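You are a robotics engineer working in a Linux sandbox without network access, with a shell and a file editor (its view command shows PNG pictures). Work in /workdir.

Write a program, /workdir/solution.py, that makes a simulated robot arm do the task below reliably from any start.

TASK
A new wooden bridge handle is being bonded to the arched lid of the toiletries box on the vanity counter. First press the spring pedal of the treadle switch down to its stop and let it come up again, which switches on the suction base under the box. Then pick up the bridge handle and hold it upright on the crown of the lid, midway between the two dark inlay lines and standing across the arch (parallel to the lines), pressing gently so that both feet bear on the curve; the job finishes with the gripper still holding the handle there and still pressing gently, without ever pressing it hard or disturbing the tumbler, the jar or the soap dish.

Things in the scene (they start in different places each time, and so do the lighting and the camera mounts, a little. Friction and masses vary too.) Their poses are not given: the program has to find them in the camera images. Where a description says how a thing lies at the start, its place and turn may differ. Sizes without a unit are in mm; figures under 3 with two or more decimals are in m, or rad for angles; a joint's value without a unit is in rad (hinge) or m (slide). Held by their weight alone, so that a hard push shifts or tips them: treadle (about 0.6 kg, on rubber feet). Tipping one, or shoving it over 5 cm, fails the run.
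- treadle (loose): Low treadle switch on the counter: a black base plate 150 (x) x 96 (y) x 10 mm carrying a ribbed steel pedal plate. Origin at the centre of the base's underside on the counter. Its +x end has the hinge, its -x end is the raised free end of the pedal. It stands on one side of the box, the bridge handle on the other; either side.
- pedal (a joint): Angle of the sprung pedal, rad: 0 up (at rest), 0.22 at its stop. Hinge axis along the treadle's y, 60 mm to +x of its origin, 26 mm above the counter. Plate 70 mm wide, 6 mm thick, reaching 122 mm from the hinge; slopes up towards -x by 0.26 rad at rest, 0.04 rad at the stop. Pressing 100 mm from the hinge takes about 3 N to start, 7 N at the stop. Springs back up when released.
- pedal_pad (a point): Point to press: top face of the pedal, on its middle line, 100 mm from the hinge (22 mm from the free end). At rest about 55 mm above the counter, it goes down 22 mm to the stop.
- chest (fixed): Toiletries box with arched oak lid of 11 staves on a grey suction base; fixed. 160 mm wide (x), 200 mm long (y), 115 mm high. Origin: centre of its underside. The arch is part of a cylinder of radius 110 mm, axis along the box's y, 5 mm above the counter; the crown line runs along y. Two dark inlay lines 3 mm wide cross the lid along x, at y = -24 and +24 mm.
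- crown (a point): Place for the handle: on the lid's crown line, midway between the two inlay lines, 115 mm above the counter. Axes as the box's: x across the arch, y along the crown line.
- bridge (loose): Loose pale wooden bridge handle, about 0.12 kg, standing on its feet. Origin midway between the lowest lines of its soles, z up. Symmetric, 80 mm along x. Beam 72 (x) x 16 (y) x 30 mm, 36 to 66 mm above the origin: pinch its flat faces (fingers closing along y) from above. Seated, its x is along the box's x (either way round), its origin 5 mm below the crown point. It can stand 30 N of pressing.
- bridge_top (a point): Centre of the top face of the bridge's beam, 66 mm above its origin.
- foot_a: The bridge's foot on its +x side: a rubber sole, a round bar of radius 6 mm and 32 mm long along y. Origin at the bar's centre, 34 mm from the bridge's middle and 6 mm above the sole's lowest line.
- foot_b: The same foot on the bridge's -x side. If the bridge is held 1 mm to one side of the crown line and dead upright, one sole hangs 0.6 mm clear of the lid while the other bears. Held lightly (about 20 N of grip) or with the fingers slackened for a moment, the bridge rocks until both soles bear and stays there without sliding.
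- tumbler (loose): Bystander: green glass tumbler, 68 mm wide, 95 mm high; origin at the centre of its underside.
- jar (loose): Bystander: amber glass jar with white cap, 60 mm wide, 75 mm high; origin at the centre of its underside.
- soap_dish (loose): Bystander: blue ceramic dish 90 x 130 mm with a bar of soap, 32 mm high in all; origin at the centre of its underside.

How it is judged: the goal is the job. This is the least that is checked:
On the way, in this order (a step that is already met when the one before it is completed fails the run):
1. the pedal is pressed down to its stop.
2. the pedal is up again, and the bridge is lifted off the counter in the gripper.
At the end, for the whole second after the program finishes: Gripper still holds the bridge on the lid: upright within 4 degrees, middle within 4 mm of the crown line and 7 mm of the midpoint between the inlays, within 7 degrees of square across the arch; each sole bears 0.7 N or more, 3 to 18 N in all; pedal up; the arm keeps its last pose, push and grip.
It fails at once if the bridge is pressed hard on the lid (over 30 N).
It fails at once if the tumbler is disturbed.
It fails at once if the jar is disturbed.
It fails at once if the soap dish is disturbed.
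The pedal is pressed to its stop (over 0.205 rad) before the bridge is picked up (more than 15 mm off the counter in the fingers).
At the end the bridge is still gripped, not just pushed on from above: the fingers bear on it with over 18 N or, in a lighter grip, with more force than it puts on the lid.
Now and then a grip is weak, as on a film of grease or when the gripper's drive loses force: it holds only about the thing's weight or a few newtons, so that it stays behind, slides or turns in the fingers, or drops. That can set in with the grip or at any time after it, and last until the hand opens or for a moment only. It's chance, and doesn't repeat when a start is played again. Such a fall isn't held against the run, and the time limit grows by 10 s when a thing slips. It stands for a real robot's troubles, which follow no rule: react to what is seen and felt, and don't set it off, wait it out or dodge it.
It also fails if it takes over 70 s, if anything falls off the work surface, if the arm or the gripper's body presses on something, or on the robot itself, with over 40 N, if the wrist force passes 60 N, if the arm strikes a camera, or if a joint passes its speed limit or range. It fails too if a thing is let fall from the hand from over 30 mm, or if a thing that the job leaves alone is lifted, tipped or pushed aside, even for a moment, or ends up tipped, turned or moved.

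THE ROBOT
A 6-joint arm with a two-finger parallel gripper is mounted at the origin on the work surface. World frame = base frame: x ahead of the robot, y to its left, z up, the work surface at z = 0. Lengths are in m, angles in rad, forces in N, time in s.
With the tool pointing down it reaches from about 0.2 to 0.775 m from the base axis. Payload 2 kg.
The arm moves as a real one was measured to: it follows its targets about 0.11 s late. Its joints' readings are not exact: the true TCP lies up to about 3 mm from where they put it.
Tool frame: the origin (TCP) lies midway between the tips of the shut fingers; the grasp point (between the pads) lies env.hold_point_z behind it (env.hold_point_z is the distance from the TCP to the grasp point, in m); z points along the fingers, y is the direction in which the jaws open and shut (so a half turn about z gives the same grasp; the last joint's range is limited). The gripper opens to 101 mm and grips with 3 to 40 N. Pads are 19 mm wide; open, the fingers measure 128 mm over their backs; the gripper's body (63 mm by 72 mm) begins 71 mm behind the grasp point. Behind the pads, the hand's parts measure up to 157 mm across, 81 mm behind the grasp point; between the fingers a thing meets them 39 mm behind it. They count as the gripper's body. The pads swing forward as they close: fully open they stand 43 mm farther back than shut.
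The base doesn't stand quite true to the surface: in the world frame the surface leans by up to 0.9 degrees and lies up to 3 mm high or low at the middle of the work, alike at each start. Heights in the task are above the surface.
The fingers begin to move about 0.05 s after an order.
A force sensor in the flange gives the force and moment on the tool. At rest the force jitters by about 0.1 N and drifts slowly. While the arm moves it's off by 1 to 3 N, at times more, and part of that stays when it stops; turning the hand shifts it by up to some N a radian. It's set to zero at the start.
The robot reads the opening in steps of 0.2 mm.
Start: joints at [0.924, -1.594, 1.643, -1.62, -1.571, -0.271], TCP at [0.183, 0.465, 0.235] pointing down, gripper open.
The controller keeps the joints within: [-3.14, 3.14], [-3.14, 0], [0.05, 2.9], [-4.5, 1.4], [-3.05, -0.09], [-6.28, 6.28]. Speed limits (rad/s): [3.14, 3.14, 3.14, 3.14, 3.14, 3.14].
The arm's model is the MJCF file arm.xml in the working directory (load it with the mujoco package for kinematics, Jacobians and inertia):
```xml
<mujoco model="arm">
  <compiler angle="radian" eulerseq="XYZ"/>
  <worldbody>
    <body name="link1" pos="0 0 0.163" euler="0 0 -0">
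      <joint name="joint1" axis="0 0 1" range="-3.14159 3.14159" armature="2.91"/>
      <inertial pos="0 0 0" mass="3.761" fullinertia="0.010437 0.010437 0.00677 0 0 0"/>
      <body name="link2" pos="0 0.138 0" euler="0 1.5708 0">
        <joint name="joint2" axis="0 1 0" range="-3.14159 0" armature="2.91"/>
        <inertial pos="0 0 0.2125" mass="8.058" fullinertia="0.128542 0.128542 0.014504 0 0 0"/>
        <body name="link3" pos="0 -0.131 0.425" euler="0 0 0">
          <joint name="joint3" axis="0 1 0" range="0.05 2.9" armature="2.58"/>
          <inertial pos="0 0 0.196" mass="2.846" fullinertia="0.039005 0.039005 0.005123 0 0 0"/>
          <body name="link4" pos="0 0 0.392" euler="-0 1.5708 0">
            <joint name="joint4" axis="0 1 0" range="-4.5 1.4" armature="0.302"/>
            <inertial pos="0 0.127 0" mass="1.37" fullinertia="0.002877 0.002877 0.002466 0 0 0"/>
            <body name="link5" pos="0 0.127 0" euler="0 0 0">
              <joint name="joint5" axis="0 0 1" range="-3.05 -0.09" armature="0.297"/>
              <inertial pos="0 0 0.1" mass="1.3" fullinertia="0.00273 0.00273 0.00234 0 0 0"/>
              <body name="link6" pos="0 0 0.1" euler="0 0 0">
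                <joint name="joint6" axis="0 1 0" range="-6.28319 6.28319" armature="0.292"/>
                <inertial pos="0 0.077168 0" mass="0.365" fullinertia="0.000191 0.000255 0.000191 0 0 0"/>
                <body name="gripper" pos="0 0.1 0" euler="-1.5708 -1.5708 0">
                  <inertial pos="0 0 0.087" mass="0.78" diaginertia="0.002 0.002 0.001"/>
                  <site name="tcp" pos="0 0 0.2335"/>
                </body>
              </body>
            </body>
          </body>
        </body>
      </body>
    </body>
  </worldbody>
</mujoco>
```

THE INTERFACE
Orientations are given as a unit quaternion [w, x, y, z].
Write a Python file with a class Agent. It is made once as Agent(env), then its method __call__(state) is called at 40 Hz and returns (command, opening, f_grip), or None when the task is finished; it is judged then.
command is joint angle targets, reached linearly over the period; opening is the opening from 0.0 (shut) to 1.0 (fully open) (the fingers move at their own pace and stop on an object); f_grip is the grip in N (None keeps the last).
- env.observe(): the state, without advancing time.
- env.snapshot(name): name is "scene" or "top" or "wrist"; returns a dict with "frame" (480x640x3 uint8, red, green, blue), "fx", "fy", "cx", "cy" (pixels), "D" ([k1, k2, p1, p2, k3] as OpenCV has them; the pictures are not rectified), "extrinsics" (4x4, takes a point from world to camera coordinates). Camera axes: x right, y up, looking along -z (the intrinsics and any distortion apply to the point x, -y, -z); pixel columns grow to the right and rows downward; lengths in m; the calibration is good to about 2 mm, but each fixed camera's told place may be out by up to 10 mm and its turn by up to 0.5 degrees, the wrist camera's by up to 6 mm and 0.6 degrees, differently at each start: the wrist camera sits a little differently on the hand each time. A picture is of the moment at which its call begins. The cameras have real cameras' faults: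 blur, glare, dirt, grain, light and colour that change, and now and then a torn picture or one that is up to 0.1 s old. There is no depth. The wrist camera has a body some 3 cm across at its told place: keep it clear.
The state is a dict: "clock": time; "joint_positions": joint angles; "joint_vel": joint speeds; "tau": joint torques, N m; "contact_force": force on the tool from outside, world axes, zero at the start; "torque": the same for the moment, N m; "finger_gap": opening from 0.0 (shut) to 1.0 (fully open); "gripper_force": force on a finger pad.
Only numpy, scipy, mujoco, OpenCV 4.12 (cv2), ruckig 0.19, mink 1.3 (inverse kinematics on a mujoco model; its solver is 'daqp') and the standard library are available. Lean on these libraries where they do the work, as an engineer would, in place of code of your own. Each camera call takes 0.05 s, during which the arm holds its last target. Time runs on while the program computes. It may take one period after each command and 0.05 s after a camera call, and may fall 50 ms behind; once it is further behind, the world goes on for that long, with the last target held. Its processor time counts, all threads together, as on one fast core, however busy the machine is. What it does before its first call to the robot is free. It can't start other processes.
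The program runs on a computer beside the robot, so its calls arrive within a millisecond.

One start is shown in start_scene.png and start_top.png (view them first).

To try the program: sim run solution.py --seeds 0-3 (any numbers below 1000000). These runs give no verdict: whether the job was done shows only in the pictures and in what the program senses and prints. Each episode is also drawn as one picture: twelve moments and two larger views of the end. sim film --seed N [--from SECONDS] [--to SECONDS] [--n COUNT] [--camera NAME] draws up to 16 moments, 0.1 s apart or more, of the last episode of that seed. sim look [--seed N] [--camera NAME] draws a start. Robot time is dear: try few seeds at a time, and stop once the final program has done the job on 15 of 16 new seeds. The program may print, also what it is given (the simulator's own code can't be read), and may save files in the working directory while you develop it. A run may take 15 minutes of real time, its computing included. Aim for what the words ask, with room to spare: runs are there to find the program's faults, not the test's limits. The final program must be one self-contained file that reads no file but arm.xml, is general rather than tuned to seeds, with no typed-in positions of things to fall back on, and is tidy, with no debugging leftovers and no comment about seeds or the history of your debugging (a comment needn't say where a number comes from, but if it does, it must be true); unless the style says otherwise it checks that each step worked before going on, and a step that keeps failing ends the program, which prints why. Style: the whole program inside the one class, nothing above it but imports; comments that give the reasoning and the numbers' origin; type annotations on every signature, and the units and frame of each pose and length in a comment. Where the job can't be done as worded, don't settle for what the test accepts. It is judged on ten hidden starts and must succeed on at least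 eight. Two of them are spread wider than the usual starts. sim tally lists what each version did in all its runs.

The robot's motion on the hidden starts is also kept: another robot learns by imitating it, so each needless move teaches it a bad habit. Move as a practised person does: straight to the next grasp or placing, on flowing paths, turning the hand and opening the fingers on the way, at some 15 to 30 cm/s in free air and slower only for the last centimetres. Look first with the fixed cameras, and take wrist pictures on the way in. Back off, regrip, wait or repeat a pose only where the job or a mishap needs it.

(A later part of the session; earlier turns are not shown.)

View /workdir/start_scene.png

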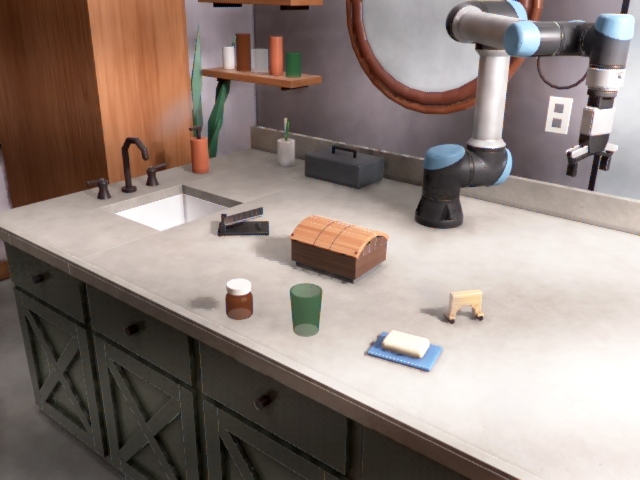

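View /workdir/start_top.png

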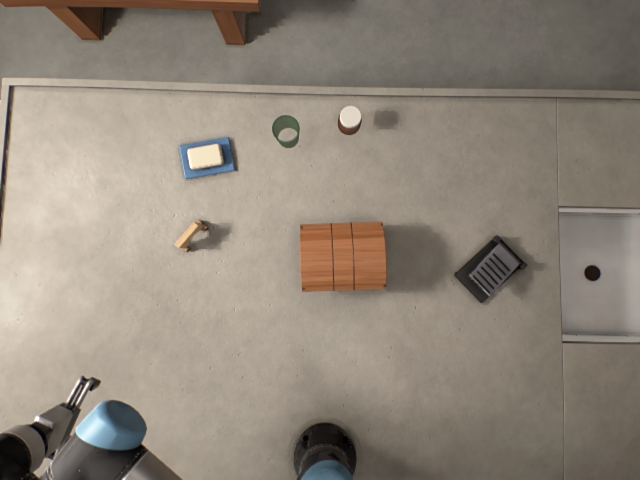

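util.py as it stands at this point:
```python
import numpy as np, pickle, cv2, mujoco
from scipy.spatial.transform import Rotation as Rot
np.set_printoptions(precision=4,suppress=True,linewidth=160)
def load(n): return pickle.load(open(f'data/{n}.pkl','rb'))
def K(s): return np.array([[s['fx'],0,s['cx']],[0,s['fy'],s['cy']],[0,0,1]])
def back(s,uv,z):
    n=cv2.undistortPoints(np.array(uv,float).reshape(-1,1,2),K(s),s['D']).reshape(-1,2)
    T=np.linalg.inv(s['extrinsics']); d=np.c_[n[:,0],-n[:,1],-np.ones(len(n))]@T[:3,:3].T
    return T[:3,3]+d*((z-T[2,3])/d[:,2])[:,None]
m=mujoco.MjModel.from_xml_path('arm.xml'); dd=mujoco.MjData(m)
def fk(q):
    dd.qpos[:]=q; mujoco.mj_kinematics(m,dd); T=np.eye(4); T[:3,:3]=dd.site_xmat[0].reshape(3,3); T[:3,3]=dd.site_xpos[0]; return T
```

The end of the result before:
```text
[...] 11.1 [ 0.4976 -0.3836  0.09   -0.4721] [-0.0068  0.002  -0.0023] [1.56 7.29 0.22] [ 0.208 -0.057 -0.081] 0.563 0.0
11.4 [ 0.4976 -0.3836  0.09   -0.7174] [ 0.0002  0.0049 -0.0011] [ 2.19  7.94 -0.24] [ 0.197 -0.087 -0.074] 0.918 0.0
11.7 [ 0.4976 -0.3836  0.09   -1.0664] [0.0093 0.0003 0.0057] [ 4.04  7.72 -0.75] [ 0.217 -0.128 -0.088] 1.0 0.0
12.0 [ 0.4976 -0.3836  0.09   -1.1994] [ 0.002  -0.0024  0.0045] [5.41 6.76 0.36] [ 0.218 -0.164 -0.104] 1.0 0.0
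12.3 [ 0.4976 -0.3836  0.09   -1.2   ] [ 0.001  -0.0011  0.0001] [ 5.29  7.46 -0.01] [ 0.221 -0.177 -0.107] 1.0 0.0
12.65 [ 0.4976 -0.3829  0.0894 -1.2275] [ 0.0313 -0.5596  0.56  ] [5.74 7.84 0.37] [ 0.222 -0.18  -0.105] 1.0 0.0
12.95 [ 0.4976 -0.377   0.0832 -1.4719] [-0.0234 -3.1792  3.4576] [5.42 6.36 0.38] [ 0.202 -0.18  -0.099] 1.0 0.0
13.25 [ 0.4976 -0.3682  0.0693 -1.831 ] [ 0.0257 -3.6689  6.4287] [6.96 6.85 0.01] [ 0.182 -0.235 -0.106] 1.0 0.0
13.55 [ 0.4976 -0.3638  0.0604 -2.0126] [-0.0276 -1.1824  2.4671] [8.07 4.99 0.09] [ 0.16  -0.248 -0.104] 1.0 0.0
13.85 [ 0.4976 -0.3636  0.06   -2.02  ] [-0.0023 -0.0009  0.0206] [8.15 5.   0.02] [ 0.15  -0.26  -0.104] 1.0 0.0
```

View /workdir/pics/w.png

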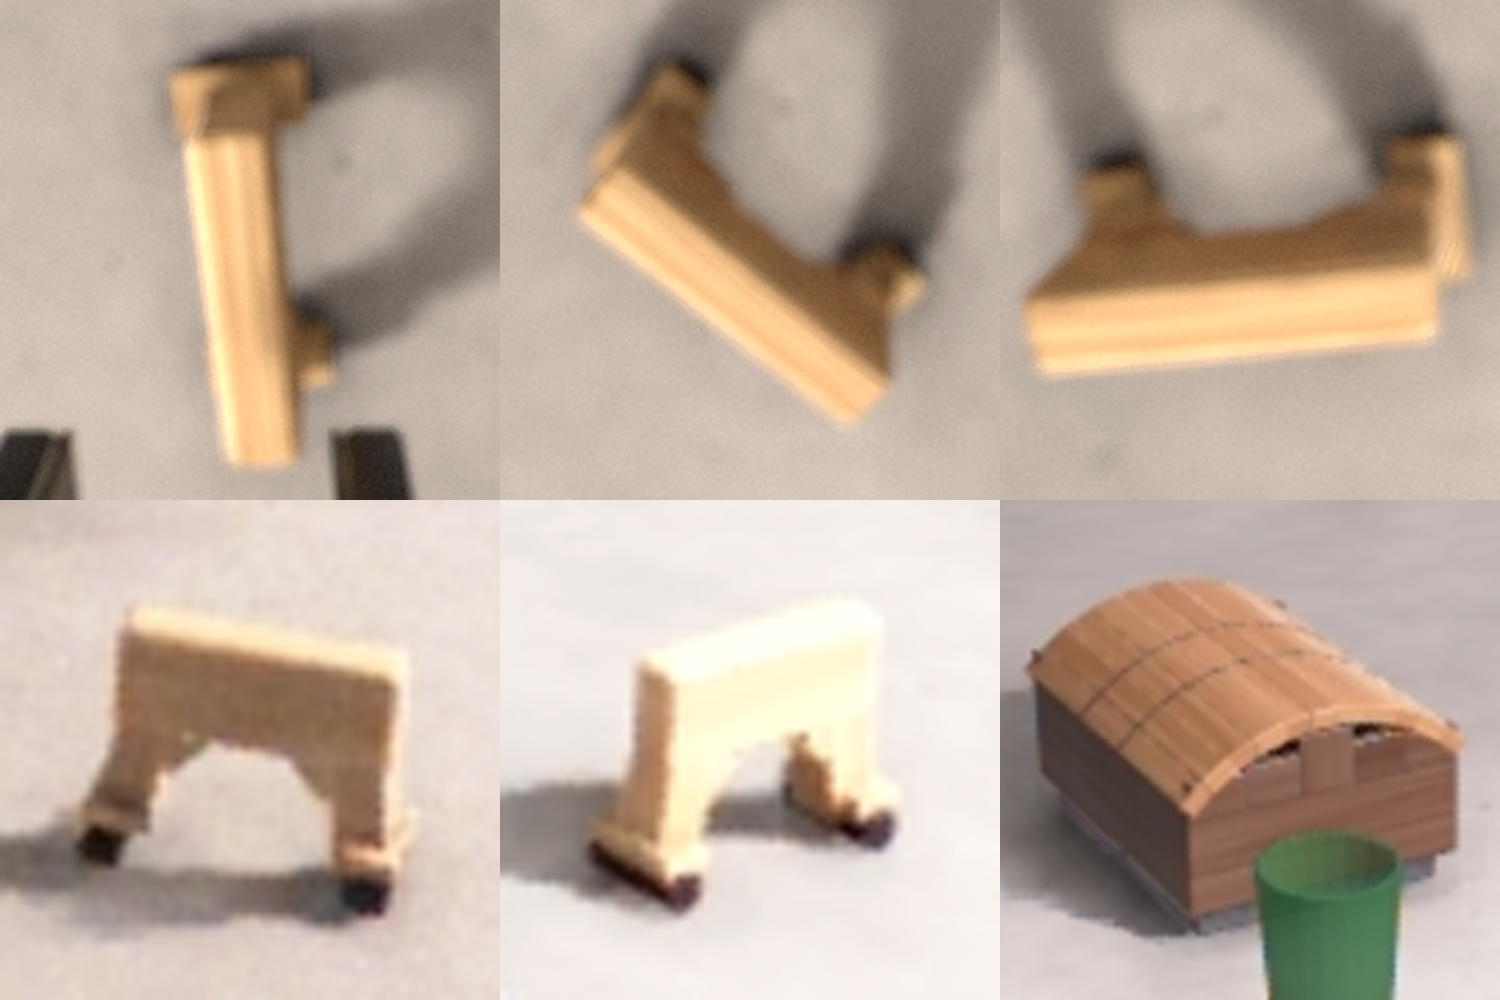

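```bash
cd /workdir; cat > head.part <<'E'
import itertools
from types import SimpleNamespace
from typing import Any, Generator, Optional, Sequence

import cv2
import mujoco
import numpy as np
from numpy.lib.stride_tricks import sliding_window_view
from scipy.spatial import ConvexHull
from scipy.spatial.transform import Rotation


class Agent:
E
cat > vision.part <<'E'
    # ------------------------------------------------------------------ geometry

    @staticmethod
    def _pose(xyz: Sequence[float], yaw: float = 0.0, pitch: float = 0.0, roll: float = 0.0) -> np.ndarray:
        """4x4 pose from a place (m) and turns (rad) about z, then y, then x, in the parent's frame."""
        pose = np.eye(4)
        pose[:3, :3] = Rotation.from_euler("ZYX", [yaw, pitch, roll]).as_matrix()
        pose[:3, 3] = xyz
        return pose

    @staticmethod
    def _apply(pose: np.ndarray, points: Any) -> np.ndarray:
        """Points (m) taken from a pose's own frame to its parent's."""
        return np.asarray(points) @ pose[:3, :3].T + pose[:3, 3]

    @staticmethod
    def _yaw(pose: np.ndarray) -> float:
        """Heading (rad) of a pose's x axis in its parent's frame."""
        return float(np.arctan2(pose[1, 0], pose[0, 0]))

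    @staticmethod
    def _block(xs: Sequence[float], ys: Sequence[float], zs: Sequence[float]) -> np.ndarray:
        """Corners (m) of a block whose extents are given in mm, in the same frame."""
        return np.array(list(itertools.product(xs, ys, zs))) / 1000

    @staticmethod
    def _prism(section: Any, half_y: float) -> np.ndarray:
        """Corners (m) of an x-z section (mm) drawn out to +-half_y (mm), in the same frame."""
        return np.array([(x, y, z) for x, z in section for y in (-half_y, half_y)]) / 1000

    # ------------------------------------------------------------------ shapes

    @staticmethod
    def _shape(parts: list, step: float, wood: bool, lines: Sequence[tuple] = ()) -> SimpleNamespace:
        """A thing as convex parts and dark lines (start, end, face normal), in m in its own frame.

        Edges and lines are sampled every `step` m; each sample keeps the normals of its two faces.
        """
        edges = [(a, b, normal, normal, True) for a, b, normal in lines]
        faces = []
        for corners in parts:
            hull = ConvexHull(corners)
            faces.append(np.unique(hull.equations.round(7), axis=0))
            for i, neighbours in enumerate(hull.neighbors):
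                for j in neighbours[neighbours > i]:
                    left, right = hull.equations[[i, j], :3]
                    if left @ right < 0.9999:  # else just a diagonal of one flat face
                        a, b = corners[np.intersect1d(hull.simplices[i], hull.simplices[j])]
                        edges.append((a, b, left, right, False))
        samples = []
        for a, b, left, right, is_line in edges:
            length = np.linalg.norm(b - a)
            count = round(length / step)
            samples += [(a + (b - a) * (k + 0.5) / count, (b - a) / length, left, right, is_line)
                        for k in range(count)]
        point, along, left, right, is_line = map(np.array, zip(*samples))
        return SimpleNamespace(point=point, along=along, left=left, right=right, is_line=is_line, wood=wood,
                               planes=np.vstack(faces), corners=np.vstack(parts),
                               first_plane=np.cumsum([0] + [len(f) for f in faces[:-1]]))

    def _chest_shape(self) -> SimpleNamespace:
        """The box in its own frame. The lid is as described; the walls are read off pictures."""
        angles = np.linspace(-1, 1, 12) * np.arcsin(80 / 110)  # the borders of the 11 staves
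        radial = np.c_[np.sin(angles), np.cos(angles)]
        arch = 110.3 * radial + (0, 5)  # flat staves touch the 110 mm circle at their middles
        lid = self._prism(np.vstack([arch, 102 * radial[[0, -1]] + (0, 5)]), 100)
        inlay = self._prism(arch, 24)
        lines = [(a, b, ((a + b) / 2 - (0, a[1], 0.005)) / 0.11) for a, b in zip(inlay, inlay[2:])]
        return self._shape([lid, self._block((-76, 76), (-98, 98), (12, 76))], 0.008, True, lines)

    def _bridge_shape(self) -> SimpleNamespace:
        """The bridge's wood in its own frame. Legs, braces and shoes are read off pictures."""
        parts = [self._block((-36, 36), (-8, 8), (36, 66))]
        for side in (-1, 1):
            leg = self._prism([(20, 38), (36, 38), (39, 15), (24, 15)], 8)
            brace = self._prism([(10, 36), (24, 36), (24, 24)], 8)
            shoe = self._block((26, 41), (-16, 16), (9, 15))
            parts += [part * (side, 1, 1) for part in (leg, brace, shoe)]
        return self._shape(parts, 0.004, True)

    def _pedal_pose(self, angle: float) -> np.ndarray:
        """The pedal's frame (origin on the hinge, plate along -x) in the treadle's, at `angle` rad."""
        return self._pose((0.060, 0, 0.026), pitch=0.26 - angle)

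    def _treadle_shape(self) -> SimpleNamespace:
        """The treadle at rest in its own frame. Ribs and hinge blocks are read off pictures."""
        pedal = self._pedal_pose(0.0)
        parts = [self._block((-75, 75), (-48, 48), (0, 10)),
                 self._apply(pedal, self._block((-122, 0), (-35, 35), (-3, 3))),
                 self._block((51, 69), (37, 47), (10, 34)), self._block((51, 69), (-47, -37), (10, 34))]
        ribs = [(*self._apply(pedal, self._block([x], (-28, 28), [3.5])), pedal[:3, 2])
                for x in np.linspace(-118, -38, 6)]
        return self._shape(parts, 0.008, False, ribs)

    def _hand_parts(self, gap: float) -> list:
        """Roomy convex hulls (m, tool frame) of fingers, links and body with the pads `gap` m apart."""
        half, tip = 500 * gap, -1000 * self._pad_setback(gap)
        parts = [self._block((-38, 38), (-38, 38), (-130, -84))]
        for side in (-1, 1):
            finger = self._block((-11, 11), (half - 1, half + 15), (tip - 36, tip + 1))
            link = np.vstack([self._block((-15, 15), (half, half + 29), (tip - 45, tip - 32)),
                              self._block((-15, 15), (3, 36), [-95])])
            parts += [finger * (1, side, 1), link * (1, side, 1)]
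        return parts

    @staticmethod
    def _pad_setback(gap: float) -> float:
        """How far (m, along the tool) the pads stand back at an opening of `gap` m.

        They swing on an arc; a 55 mm link, 3.2 mm off centre when shut, gives the stated 43 mm.
        """
        return float(0.055 - np.sqrt(0.055 ** 2 - (gap / 2 + 0.0032) ** 2))

    # ------------------------------------------------------------------ pictures

    @staticmethod
    def _view(shot: dict) -> SimpleNamespace:
        """A snapshot with its camera's pose (m, world frame) in OpenCV's axes."""
        image = cv2.GaussianBlur(shot["frame"].astype(np.float32), (0, 0), 0.8)
        # The counter fills most of each picture. Red less blue, scaled to vanish on the counter,
        # lit or shaded, measures how wooden a pixel is whatever the colour of the light.
        counter = np.median(image[60:360:6, ::6].reshape(-1, 3), axis=0) + 1
        return SimpleNamespace(
            image=image, level=float(counter.mean()), hidden=np.zeros(image.shape[:2], np.uint8),
            wood=(np.array([1, 0, -1]) * counter.mean() / counter).astype(np.float32),
            matrix=np.array([[shot["fx"], 0, shot["cx"]], [0, shot["fy"], shot["cy"]], [0, 0, 1]]),
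            distortion=np.asarray(shot["D"], float), features=None, stride=1,
            pose=np.linalg.inv(shot["extrinsics"]) @ np.diag([1.0, -1, -1, 1]))

    def _project(self, view: SimpleNamespace, points: np.ndarray) -> np.ndarray:
        """Pixels of points (m, world frame)."""
        local = self._apply(np.linalg.inv(view.pose), points).reshape(-1, 3)
        flat = np.clip(local / np.maximum(local[:, 2:], 1e-3), -1.1, 1.1)  # the lens model folds farther out
        return cv2.projectPoints(flat, np.zeros(3), np.zeros(3), view.matrix, view.distortion)[0][:, 0]

    @staticmethod
    def _unproject(view: SimpleNamespace, pixels: Any, height: float) -> np.ndarray:
        """The points (m, world frame) at world z = `height` m that these pixels show."""
        flat = cv2.undistortPoints(np.array(pixels, float).reshape(-1, 1, 2), view.matrix, view.distortion)
        rays = np.c_[flat[:, 0], np.ones(len(flat))] @ view.pose[:3, :3].T
        return view.pose[:3, 3] + rays * (height - view.pose[2, 3]) / rays[:, 2:]

    def _hide(self, view: SimpleNamespace, corners: np.ndarray) -> None:
        """Leave out of all matching the pixels covered by a convex part (m, world frame)."""
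        cv2.fillConvexPoly(view.hidden, cv2.convexHull(self._project(view, corners).round().astype(np.int32)), 1)

    def _outline(self, view: SimpleNamespace, shape: SimpleNamespace, pose: np.ndarray) -> SimpleNamespace:
        """The samples of a shape at `pose` (m, world frame) that show as its outline or as dark lines."""
        eye = self._apply(np.linalg.inv(pose), view.pose[:3, 3])
        sight = shape.point - eye
        sight /= np.linalg.norm(sight, axis=1, keepdims=True)
        left, right = (sight * shape.left).sum(1), (sight * shape.right).sum(1)
        index = np.flatnonzero(np.where(shape.is_line, left < -0.25, left * right < 0))
        point, is_line = shape.point[index], shape.is_line[index]
        out = np.cross(sight[index], shape.along[index])
        out *= np.sign((out * (shape.left + shape.right)[index]).sum(1, keepdims=True))
        out /= np.linalg.norm(out, axis=1, keepdims=True) + 1e-9
        # An edge of a part is on the whole thing's outline if a ray just outside it misses all parts.
        slope = (point + 0.0003 * out - eye) @ shape.planes[:, :3].T + 1e-12
        reach = -(shape.planes[:, :3] @ eye + shape.planes[:, 3]) / slope
        enter = np.maximum.reduceat(np.where(slope < 0, reach, 0), shape.first_plane, axis=1)
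        leave = np.minimum.reduceat(np.where(slope > 0, reach, np.inf), shape.first_plane, axis=1)
        # Wood does not show against wood, but the steel pedal does against its black base.
        blocked = ((enter < leave) & (shape.wood | (enter < 1.005))).any(1)
        probes = np.vstack([point, point + 0.001 * shape.along[index], point + 0.001 * out])
        pixel, ahead, beside = np.split(self._project(view, self._apply(pose, probes)), 3)
        normal = (ahead - pixel)[:, ::-1] * (1, -1)
        normal *= np.sign((normal * (beside - pixel)).sum(1, keepdims=True))
        normal /= np.linalg.norm(normal, axis=1, keepdims=True) + 1e-9
        inside = np.clip(pixel, 4, np.array(view.hidden.shape[::-1]) - 5)
        covered = view.hidden[inside[:, 1].astype(int), inside[:, 0].astype(int)] > 0
        keep = (is_line | ~blocked) & (inside == pixel).all(1) & ~covered
        return SimpleNamespace(point=point[keep], pixel=pixel[keep], normal=normal[keep], is_line=is_line[keep],
                               share=keep.sum() / max(1, (is_line | ~blocked).sum()))

    @staticmethod
    def _features(view: SimpleNamespace) -> np.ndarray:
        """Per pixel: the edge direction (as a doubled angle) and the direction out of wood.

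        Both saturate a little above the picture's grain, so shape counts and contrast hardly does.
        """
        if view.features is None:
            image = cv2.resize(view.image, None, fx=1 / view.stride, fy=1 / view.stride, interpolation=cv2.INTER_AREA)
            gx, gy = (cv2.Sobel(image, cv2.CV_32F, dx, 1 - dx, scale=1 / 8) for dx in (1, 0))
            xx, yy, xy = (cv2.GaussianBlur(cv2.transform(product, np.ones((1, 3))), (0, 0), 0.8)
                          for product in (gx * gx, gy * gy, gx * gy))
            energy = xx + yy
            energy += 5 * np.median(energy[::4, ::4]) + (0.02 * view.level) ** 2
            wx, wy = (cv2.transform(g, view.wood[None]) for g in (gx, gy))
            size = wx * wx + wy * wy
            size = np.sqrt(size + 9 * np.median(size[::4, ::4]) + (0.015 * view.level) ** 2)
            view.features = cv2.merge([(xx - yy) / energy, 2 * xy / energy, -wx / size, -wy / size])
            view.features[view.hidden[::view.stride, ::view.stride] > 0] = 0
        return view.features

    def _search(self, view: SimpleNamespace, shape: SimpleNamespace, pose: np.ndarray,
                reach: float) -> tuple[float, np.ndarray]:
        """Slide the outline up to `reach` m from `pose`; best score (0..1) and pose (m, world frame)."""
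        outline = self._outline(view, shape, pose)
        features = self._features(view)
        middle = self._apply(pose, shape.point.mean(0))
        radius = int(reach * view.matrix[0, 0] / np.linalg.norm(middle - view.pose[:3, 3]) / view.stride) + 1
        corner = ((outline.pixel + 0.5) / view.stride).astype(int) - radius
        windows = sliding_window_view(features, (2 * radius + 1, 2 * radius + 1, 4))[:, :, 0]
        usable = ((corner >= 0) & (corner < windows.shape[1::-1])).all(1)
        if usable.sum() < 12:
            return 0.0, pose
        nx, ny = outline.normal.T
        wood = 0.5 * (shape.wood & ~outline.is_line)
        weights = np.c_[(1 - wood) * (nx * nx - ny * ny), (1 - wood) * 2 * nx * ny, wood * nx, wood * ny]
        patches = windows[corner[usable, 1], corner[usable, 0]].reshape(usable.sum(), -1, 4)
        scores = (patches @ weights[usable, :, None].astype(np.float32)).mean(0)
        shift = (np.array(divmod(int(scores.argmax()), 2 * radius + 1))[::-1] - radius) * view.stride
        found = pose.copy()
        found[:3, 3] += self._unproject(view, self._project(view, middle) + shift, middle[2])[0] - middle
        # Part of an outline matches by chance more easily than all of it.
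        return float(scores.max() * np.sqrt(outline.share * usable.mean())), found

    @staticmethod
    def _edge_offsets(view: SimpleNamespace, outline: SimpleNamespace, wood: bool,
                      radius: int) -> tuple[np.ndarray, np.ndarray]:
        """How far out (pixels, within `radius`) each sample's edge or line lies, and whether it shows."""
        steps = np.arange(-radius - 3, radius + 4)
        grid = outline.pixel[:, None] + steps[:, None] * outline.normal[:, None]
        sideways = outline.normal[:, None, ::-1] * (1, -1)
        profile = np.mean([cv2.remap(view.image, (grid + k * sideways).astype(np.float32), None, cv2.INTER_LINEAR,
                                     borderMode=cv2.BORDER_REPLICATE) for k in (-1.5, 0, 1.5)], axis=0)
        change = (profile[:, 4:-2] - profile[:, 2:-4]) / 2
        edge = np.linalg.norm(change, axis=2) / np.sqrt(3)
        if wood:  # mostly the change of colour, which shadows and the grain of the wood lack
            edge = 0.3 * edge + np.maximum(-change @ view.wood, 0)
        grey = profile.mean(2)
        line = ((grey[:, 6:] + grey[:, :-6]) / 2 - grey[:, 3:-3]) / 2
        response = np.where(outline.is_line[:, None], line, edge)
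        nearness = np.exp(-0.5 * (steps[4:-4] / radius) ** 2)
        peak = (response[:, 1:-1] >= response[:, 2:]) & (response[:, 1:-1] > response[:, :-2])
        best = (response[:, 1:-1] * peak * nearness).argmax(1) + 1
        before, at, after = (response[np.arange(len(best)), best + k] for k in (-1, 0, 1))
        fraction = 0.5 * (after - before) / np.maximum(2 * at - before - after, 1e-6)
        return best - radius + np.clip(fraction, -0.5, 0.5), peak.any(1) & (at > 0.012 * view.level)

    def _fit(self, view: SimpleNamespace, shape: SimpleNamespace, pose: np.ndarray, doubt: Sequence[float],
             radii: Sequence[int] = (7, 4, 3)) -> tuple[float, np.ndarray]:
        """Robust least-squares fit of the outline, starting from `pose` (m, world frame).

        `doubt` is that pose's standard error along (m) and about (rad) its own axes.
        Returns the share of the outline that lies on edges, and the fitted pose.
        """
        total, quality = np.zeros(6), 0.0
        prior = np.diag(1 / np.square(doubt))
        for radius in radii:
            outline = self._outline(view, shape, pose)
            if len(outline.point) < 12:
                return 0.0, pose
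            offset, shows = self._edge_offsets(view, outline, shape.wood, radius)
            motions = [np.broadcast_to(axis, outline.point.shape) for axis in np.eye(3)]
            motions += [np.cross(axis, outline.point) for axis in np.eye(3)]
            moved = self._project(view, self._apply(pose, outline.point + 1e-5 * np.array(motions)))
            jacobian = ((moved.reshape(6, -1, 2) - outline.pixel) * outline.normal).sum(2).T / 1e-5
            step = np.zeros(6)
            for scale in np.geomspace(radius, radius / 4, 5):
                # Cauchy weights; neighbouring samples err alike, so each counts as good to 2 pixels.
                weighted = jacobian.T * shows / (1 + ((offset - jacobian @ step) / scale) ** 2) / 2 ** 2
                step = np.linalg.solve(weighted @ jacobian + prior, weighted @ offset - prior @ total)
            total += step
            pose = pose @ self._pose(step[:3], *step[:2:-1])
            quality = float(np.mean(shows & (np.abs(offset - jacobian @ step) < 1.5)))
        return quality, pose

    def _candidates(self, view: SimpleNamespace, shape: SimpleNamespace, count: int) -> list:
        """Places (m, world frame) within the arm's reach that are the most wooden, or else the most ribbed."""
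        image = cv2.resize(view.image, None, fx=0.5, fy=0.5, interpolation=cv2.INTER_AREA)
        if shape.wood:
            cue = cv2.morphologyEx(cv2.blur(image @ view.wood, (3, 3)), cv2.MORPH_TOPHAT, np.ones((61, 61)))
        else:
            cue = cv2.morphologyEx(np.log(image.mean(2) + 10), cv2.MORPH_GRADIENT, np.ones((3, 3)))
        cue[cv2.dilate(view.hidden[::2, ::2], np.ones((3, 3))) > 0] = 0
        # The fixed cameras show about 200 of these halved pixels per m; blur by a quarter of the length.
        cue = cv2.GaussianBlur(cue, (0, 0), 50 * np.ptp(shape.corners[:, 0]))
        rows, columns = np.nonzero((cue == cv2.dilate(cue, np.ones((9, 9)))) & (cue > 0))
        order = np.argsort(-cue[rows, columns])
        places = self._unproject(view, 2 * np.c_[columns, rows][order] + 0.5, 0.7 * shape.corners[:, 2].max())
        return [(x, y, 0.0) for x, y, _ in places if x > 0.1 and 0.2 < np.hypot(x, y) < 0.85][:count]

    def _detect(self, views: list, shape: SimpleNamespace, turns: np.ndarray,
                count: int) -> tuple[float, np.ndarray]:
        """Find a thing standing on the counter in the top and scene views; score and pose (m, world frame)."""
        places = []
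        for place in (p for view in views for p in self._candidates(view, shape, count)):
            if all(np.linalg.norm(np.subtract(place, other)) > 0.03 for other in places):
                places.append(place)
        best = (0.0, np.eye(4))
        for place in places:
            tries = [self._search(views[0], shape, self._pose(place, yaw), 0.03) for yaw in turns]
            for k in np.argsort([-score for score, _ in tries])[:3]:
                if tries[k][0] < 0.6 * best[0]:
                    break
                pose = self._fit(views[0], shape, tries[k][1], (0.01, 0.01, 1e-4, 1e-4, 1e-4, 0.2), (3, 2))[1]
                # The second camera must agree, to within the two cameras' errors of mounting.
                score = (self._search(views[0], shape, pose, 0.002)[0]
                         + self._search(views[1], shape, pose, 0.03)[0]) / 2
                if score > best[0]:
                    best = (score, pose)
        return best
E
cat > tv.py <<'E'
from util import *
import time,sys,glob
ns={}; exec(open('head.part').read()+open('vision.part').read(),ns); A=ns['Agent']()
cv2.setNumThreads(1)
C,B,T=A._chest_shape(),A._bridge_shape(),A._treadle_shape()
def draw(v,items,k=2,gain=None):
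    im=cv2.resize(np.clip(v.image*(gain or 150/v.level),0,255).astype('u1'),None,fx=k,fy=k,interpolation=cv2.INTER_CUBIC)
    for s,p in items:
        for u in A._outline(v,s,p).pixel: cv2.circle(im,tuple(((u+.5)*k-.5).round().astype(int)),1,(0,255,0),-1)
    return im
def sheet(ims,n,name='w'):
    ims=ims+[ims[0]*0]*(-len(ims)%n); cv2.imwrite(f'pics/{name}.png',np.vstack([np.hstack(ims[i:i+n]) for i in range(0,len(ims),n)])[...,::-1])
def crop(v,s,p,r,out=400):
    k=out/(2*r); im=draw(v,[(s,p)],k); c=(A._project(v,A._apply(p,s.point.mean(0)))[0]*k); return cv2.getRectSubPix(im,(out,out),tuple(c.round()+.5))
def desc(p): return np.r_[p[:3,3]*1e3,Rot.from_matrix(p[:3,:3]).as_euler('ZYX',degrees=True)].round(1)
if __name__=='__main__':
  ims=[]
  for i in range(16):
    d=load(f'start{i}'); t=time.process_time(); vs=[A._view(d[n]) for n in('top','scene')]
    c=A._detect(vs,C,np.radians(np.arange(-90,90,10)),1)
    for v in vs: A._hide(v,A._apply(A._search(v,C,c[1],.03)[1],C.corners))
    t1=time.process_time();b=A._detect(vs,B,np.radians(np.arange(-90,90,15)),3);t2=time.process_time()
    r=A._detect(vs,T,np.radians(np.arange(-180,180,12)),2)
    print(i,*[f'{s:.2f} {desc(p)[[0,1,3]]}' for s,p in(c,b,r)],np.array([t1-t,t2-t1,time.process_time()-t2]).round(2),desc(np.linalg.inv(c[1])@b[1])[[0,1,3]])
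    vs[0].hidden[:]=0; ims.append(draw(vs[0],[(C,c[1]),(B,b[1]),(T,r[1])],1)[110:350,100:570])
  sheet(ims,3)
E
OMP_NUM_THREADS=1 python tv.py
```

View /workdir/pics/w.png

```text
0 0.62 [575.8 -66.4 -28. ] 0.55 [ 564.6 -258.7   87.3] 0.69 [581.7 323.3 -28.7] [0.1  0.1  0.17] [  80.4 -175.1  115.3]
1 0.78 [452.4  88.7  25.8] 0.75 [ 428.  -249.4    5.6] 0.77 [511.5 440.3 -13. ] [0.09 0.13 0.15] [-168.9 -293.9  -20.1]
2 0.71 [557.9  69.4 -23.4] 0.75 [ 401.6 -415.6   29.7] 0.74 [565.1 336.2 -22.9] [0.09 0.11 0.21] [  49.2 -507.2   53.1]
3 0.80 [439.1  -0.7   4.6] 0.78 [ 421.  -328.6  -70.7] 0.36 [747.5 260.4  72.1] [0.12 0.13 0.23] [ -44.3 -325.4  -75.3]
4 0.71 [629.1  -3.1 -24.5] 0.78 [ 501.5 -392.8  -23.6] 0.80 [462.9 426.3   9.2] [0.09 0.13 0.21] [  45.3 -407.6    0.9]
5 0.70 [563.7 -38.8 -12.7] 0.67 [562.2 412.  -22.4] 0.64 [ 511.8 -406.8  -22.6] [0.08 0.14 0.23] [-100.4  439.5   -9.7]
6 0.68 [531.   74.7  -6.9] 0.72 [539.4 364.4 -75.1] 0.70 [ 536.6 -259.6   19. ] [0.13 0.12 0.21] [-26.3 288.7 -68.2]
7 0.76 [501.1 -79.2 -15.5] 0.74 [ 571.2 -336.1   21.8] 0.72 [548.9 286.2 -26.7] [0.11 0.14 0.22] [ 136.1 -228.8   37.3]
8 0.82 [559.4 -22.1  16.2] 0.62 [523.8 349.1 -24.5] 0.59 [ 433.  -442.4  157.9] [0.11 0.15 0.22] [ 69.6 366.3 -40.7]
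9 0.76 [622.4 -22.1  15.7] 0.57 [638.  265.  -29.7] 0.64 [ 398.1 -441.9  -54.8] [0.12 0.12 0.15] [ 92.8 272.1 -45.4]
10 0.77 [511.9 -87.4 -20.3] 0.73 [ 526.4 -331.8  -94. ] 0.76 [543.6 240.8 -33.9] [0.06 0.18 0.17] [  98.5 -224.2  -73.7]
11 0.71 [597.2 -16.4 -26.8] 0.54 [466.6 304.5   2.4] 0.69 [ 478.  -437.6  -24.9] [0.06 0.12 0.18] [-261.2  227.6   29.2]
12 0.70 [588.1 -63.6 -18.7] 0.36 [ 483.  -224.6   36.4] 0.79 [564.1 245.  -23.3] [0.06 0.12 0.16] [ -47.9 -186.2   55.1]
13 0.66 [551.3 -60.4 -13.7] 0.62 [ 572.1 -232.8  -11. ] 0.72 [488.  275.   20.3] [0.09 0.1  0.19] [  61.1 -162.5    2.8]
14 0.69 [658.   51.5  21. ] 0.63 [408.1 448.5 -62.8] 0.62 [ 468.3 -260.4  -37.3] [0.06 0.12 0.16] [-91.  460.2 -83.8]
15 0.78 [508.5   2.5 -25.9] 0.70 [539.3 248.2 -89.3] 0.72 [ 448.8 -246.4    0.7] [0.11 0.13 0.17] [-79.8 234.5 -63.3]
```

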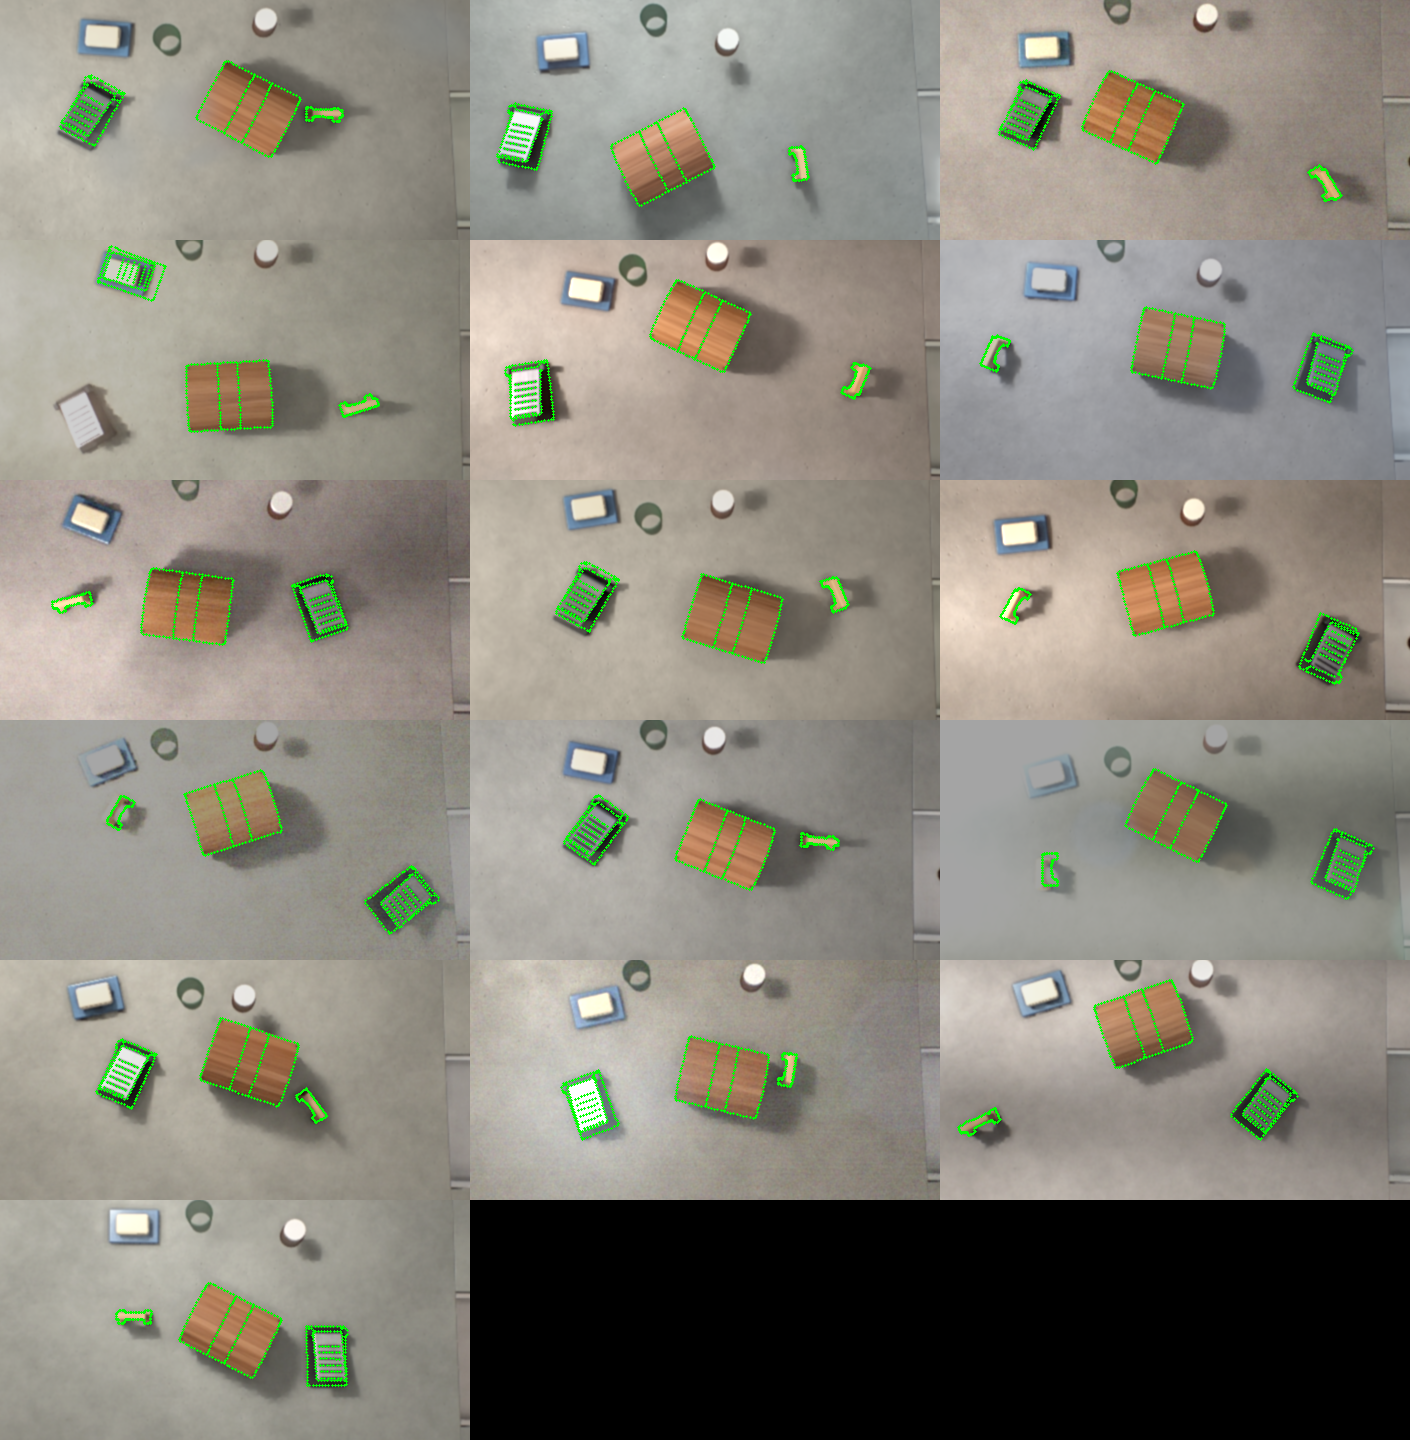

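```bash
cd /workdir; cat > tw.py <<'E'
from tv import *
o,l=load('survey')
P={'c':(C,A._pose((.629,-.003,0),np.radians(-24.5)),200),'b':(B,A._pose((.5015,-.3928,0),np.radians(-23.6)),90),'t':(T,A._pose((.463,.426,0),np.radians(9.2)),130)}
ims=[]
for (s,st),k in zip(o,'ttccbbb'):
    t=time.process_time();v=A._view(s); v.stride=2; tool=fk(st['joint_positions'])
    for p in A._hand_parts(st['finger_gap']*.101): A._hide(v,A._apply(tool,p))
    sh,p,r=P[k]; sc,p=A._search(v,sh,p,.025); q,p=A._fit(v,sh,p,(.01,.01,.01,.01,.01,.1),(7,4,3,3))
    print(k,round(sc,2),round(q,2),desc(p),time.process_time()-t); v.image[v.hidden>0]*=(1,1,2);ims.append(crop(v,sh,p,r,600))
v=A._view(load('start4')['scene'])
for k,r in (('c',60),('t',45)):
    sh,p,_=P[k];sc,p=A._search(v,sh,p,.025); ims.append(crop(v,sh,p,r,600))
sheet(ims,3)
E
OMP_NUM_THREADS=1 python tw.py
```

View /workdir/pics/w.png

```text
t 0.83 0.73 [467.7 428.4  -6.8   9.8   0.2  -0. ] 0.02250882300000001
t 0.77 0.8 [467.5 429.4  -7.7   9.9  -0.2  -0.1] 0.018189604999999998
c 0.75 0.99 [638.1  -6.1  -5.6 -23.4  -0.1  -0.2] 0.015112630999999932
c 0.76 0.99 [638.1  -4.2  -6.2 -23.3   0.1  -0.1] 0.015827152999999927
b 0.72 0.86 [ 510.4 -397.    -9.   -20.6    0.1   -0. ] 0.013528587000000036
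b 0.71 0.76 [ 513.1 -395.2  -11.8  -20.5   -0.2    0.2] 0.014362392000000002
b 0.71 0.77 [ 515.8 -395.9  -11.5  -19.8   -0.     0.2] 0.01607253799999997
```

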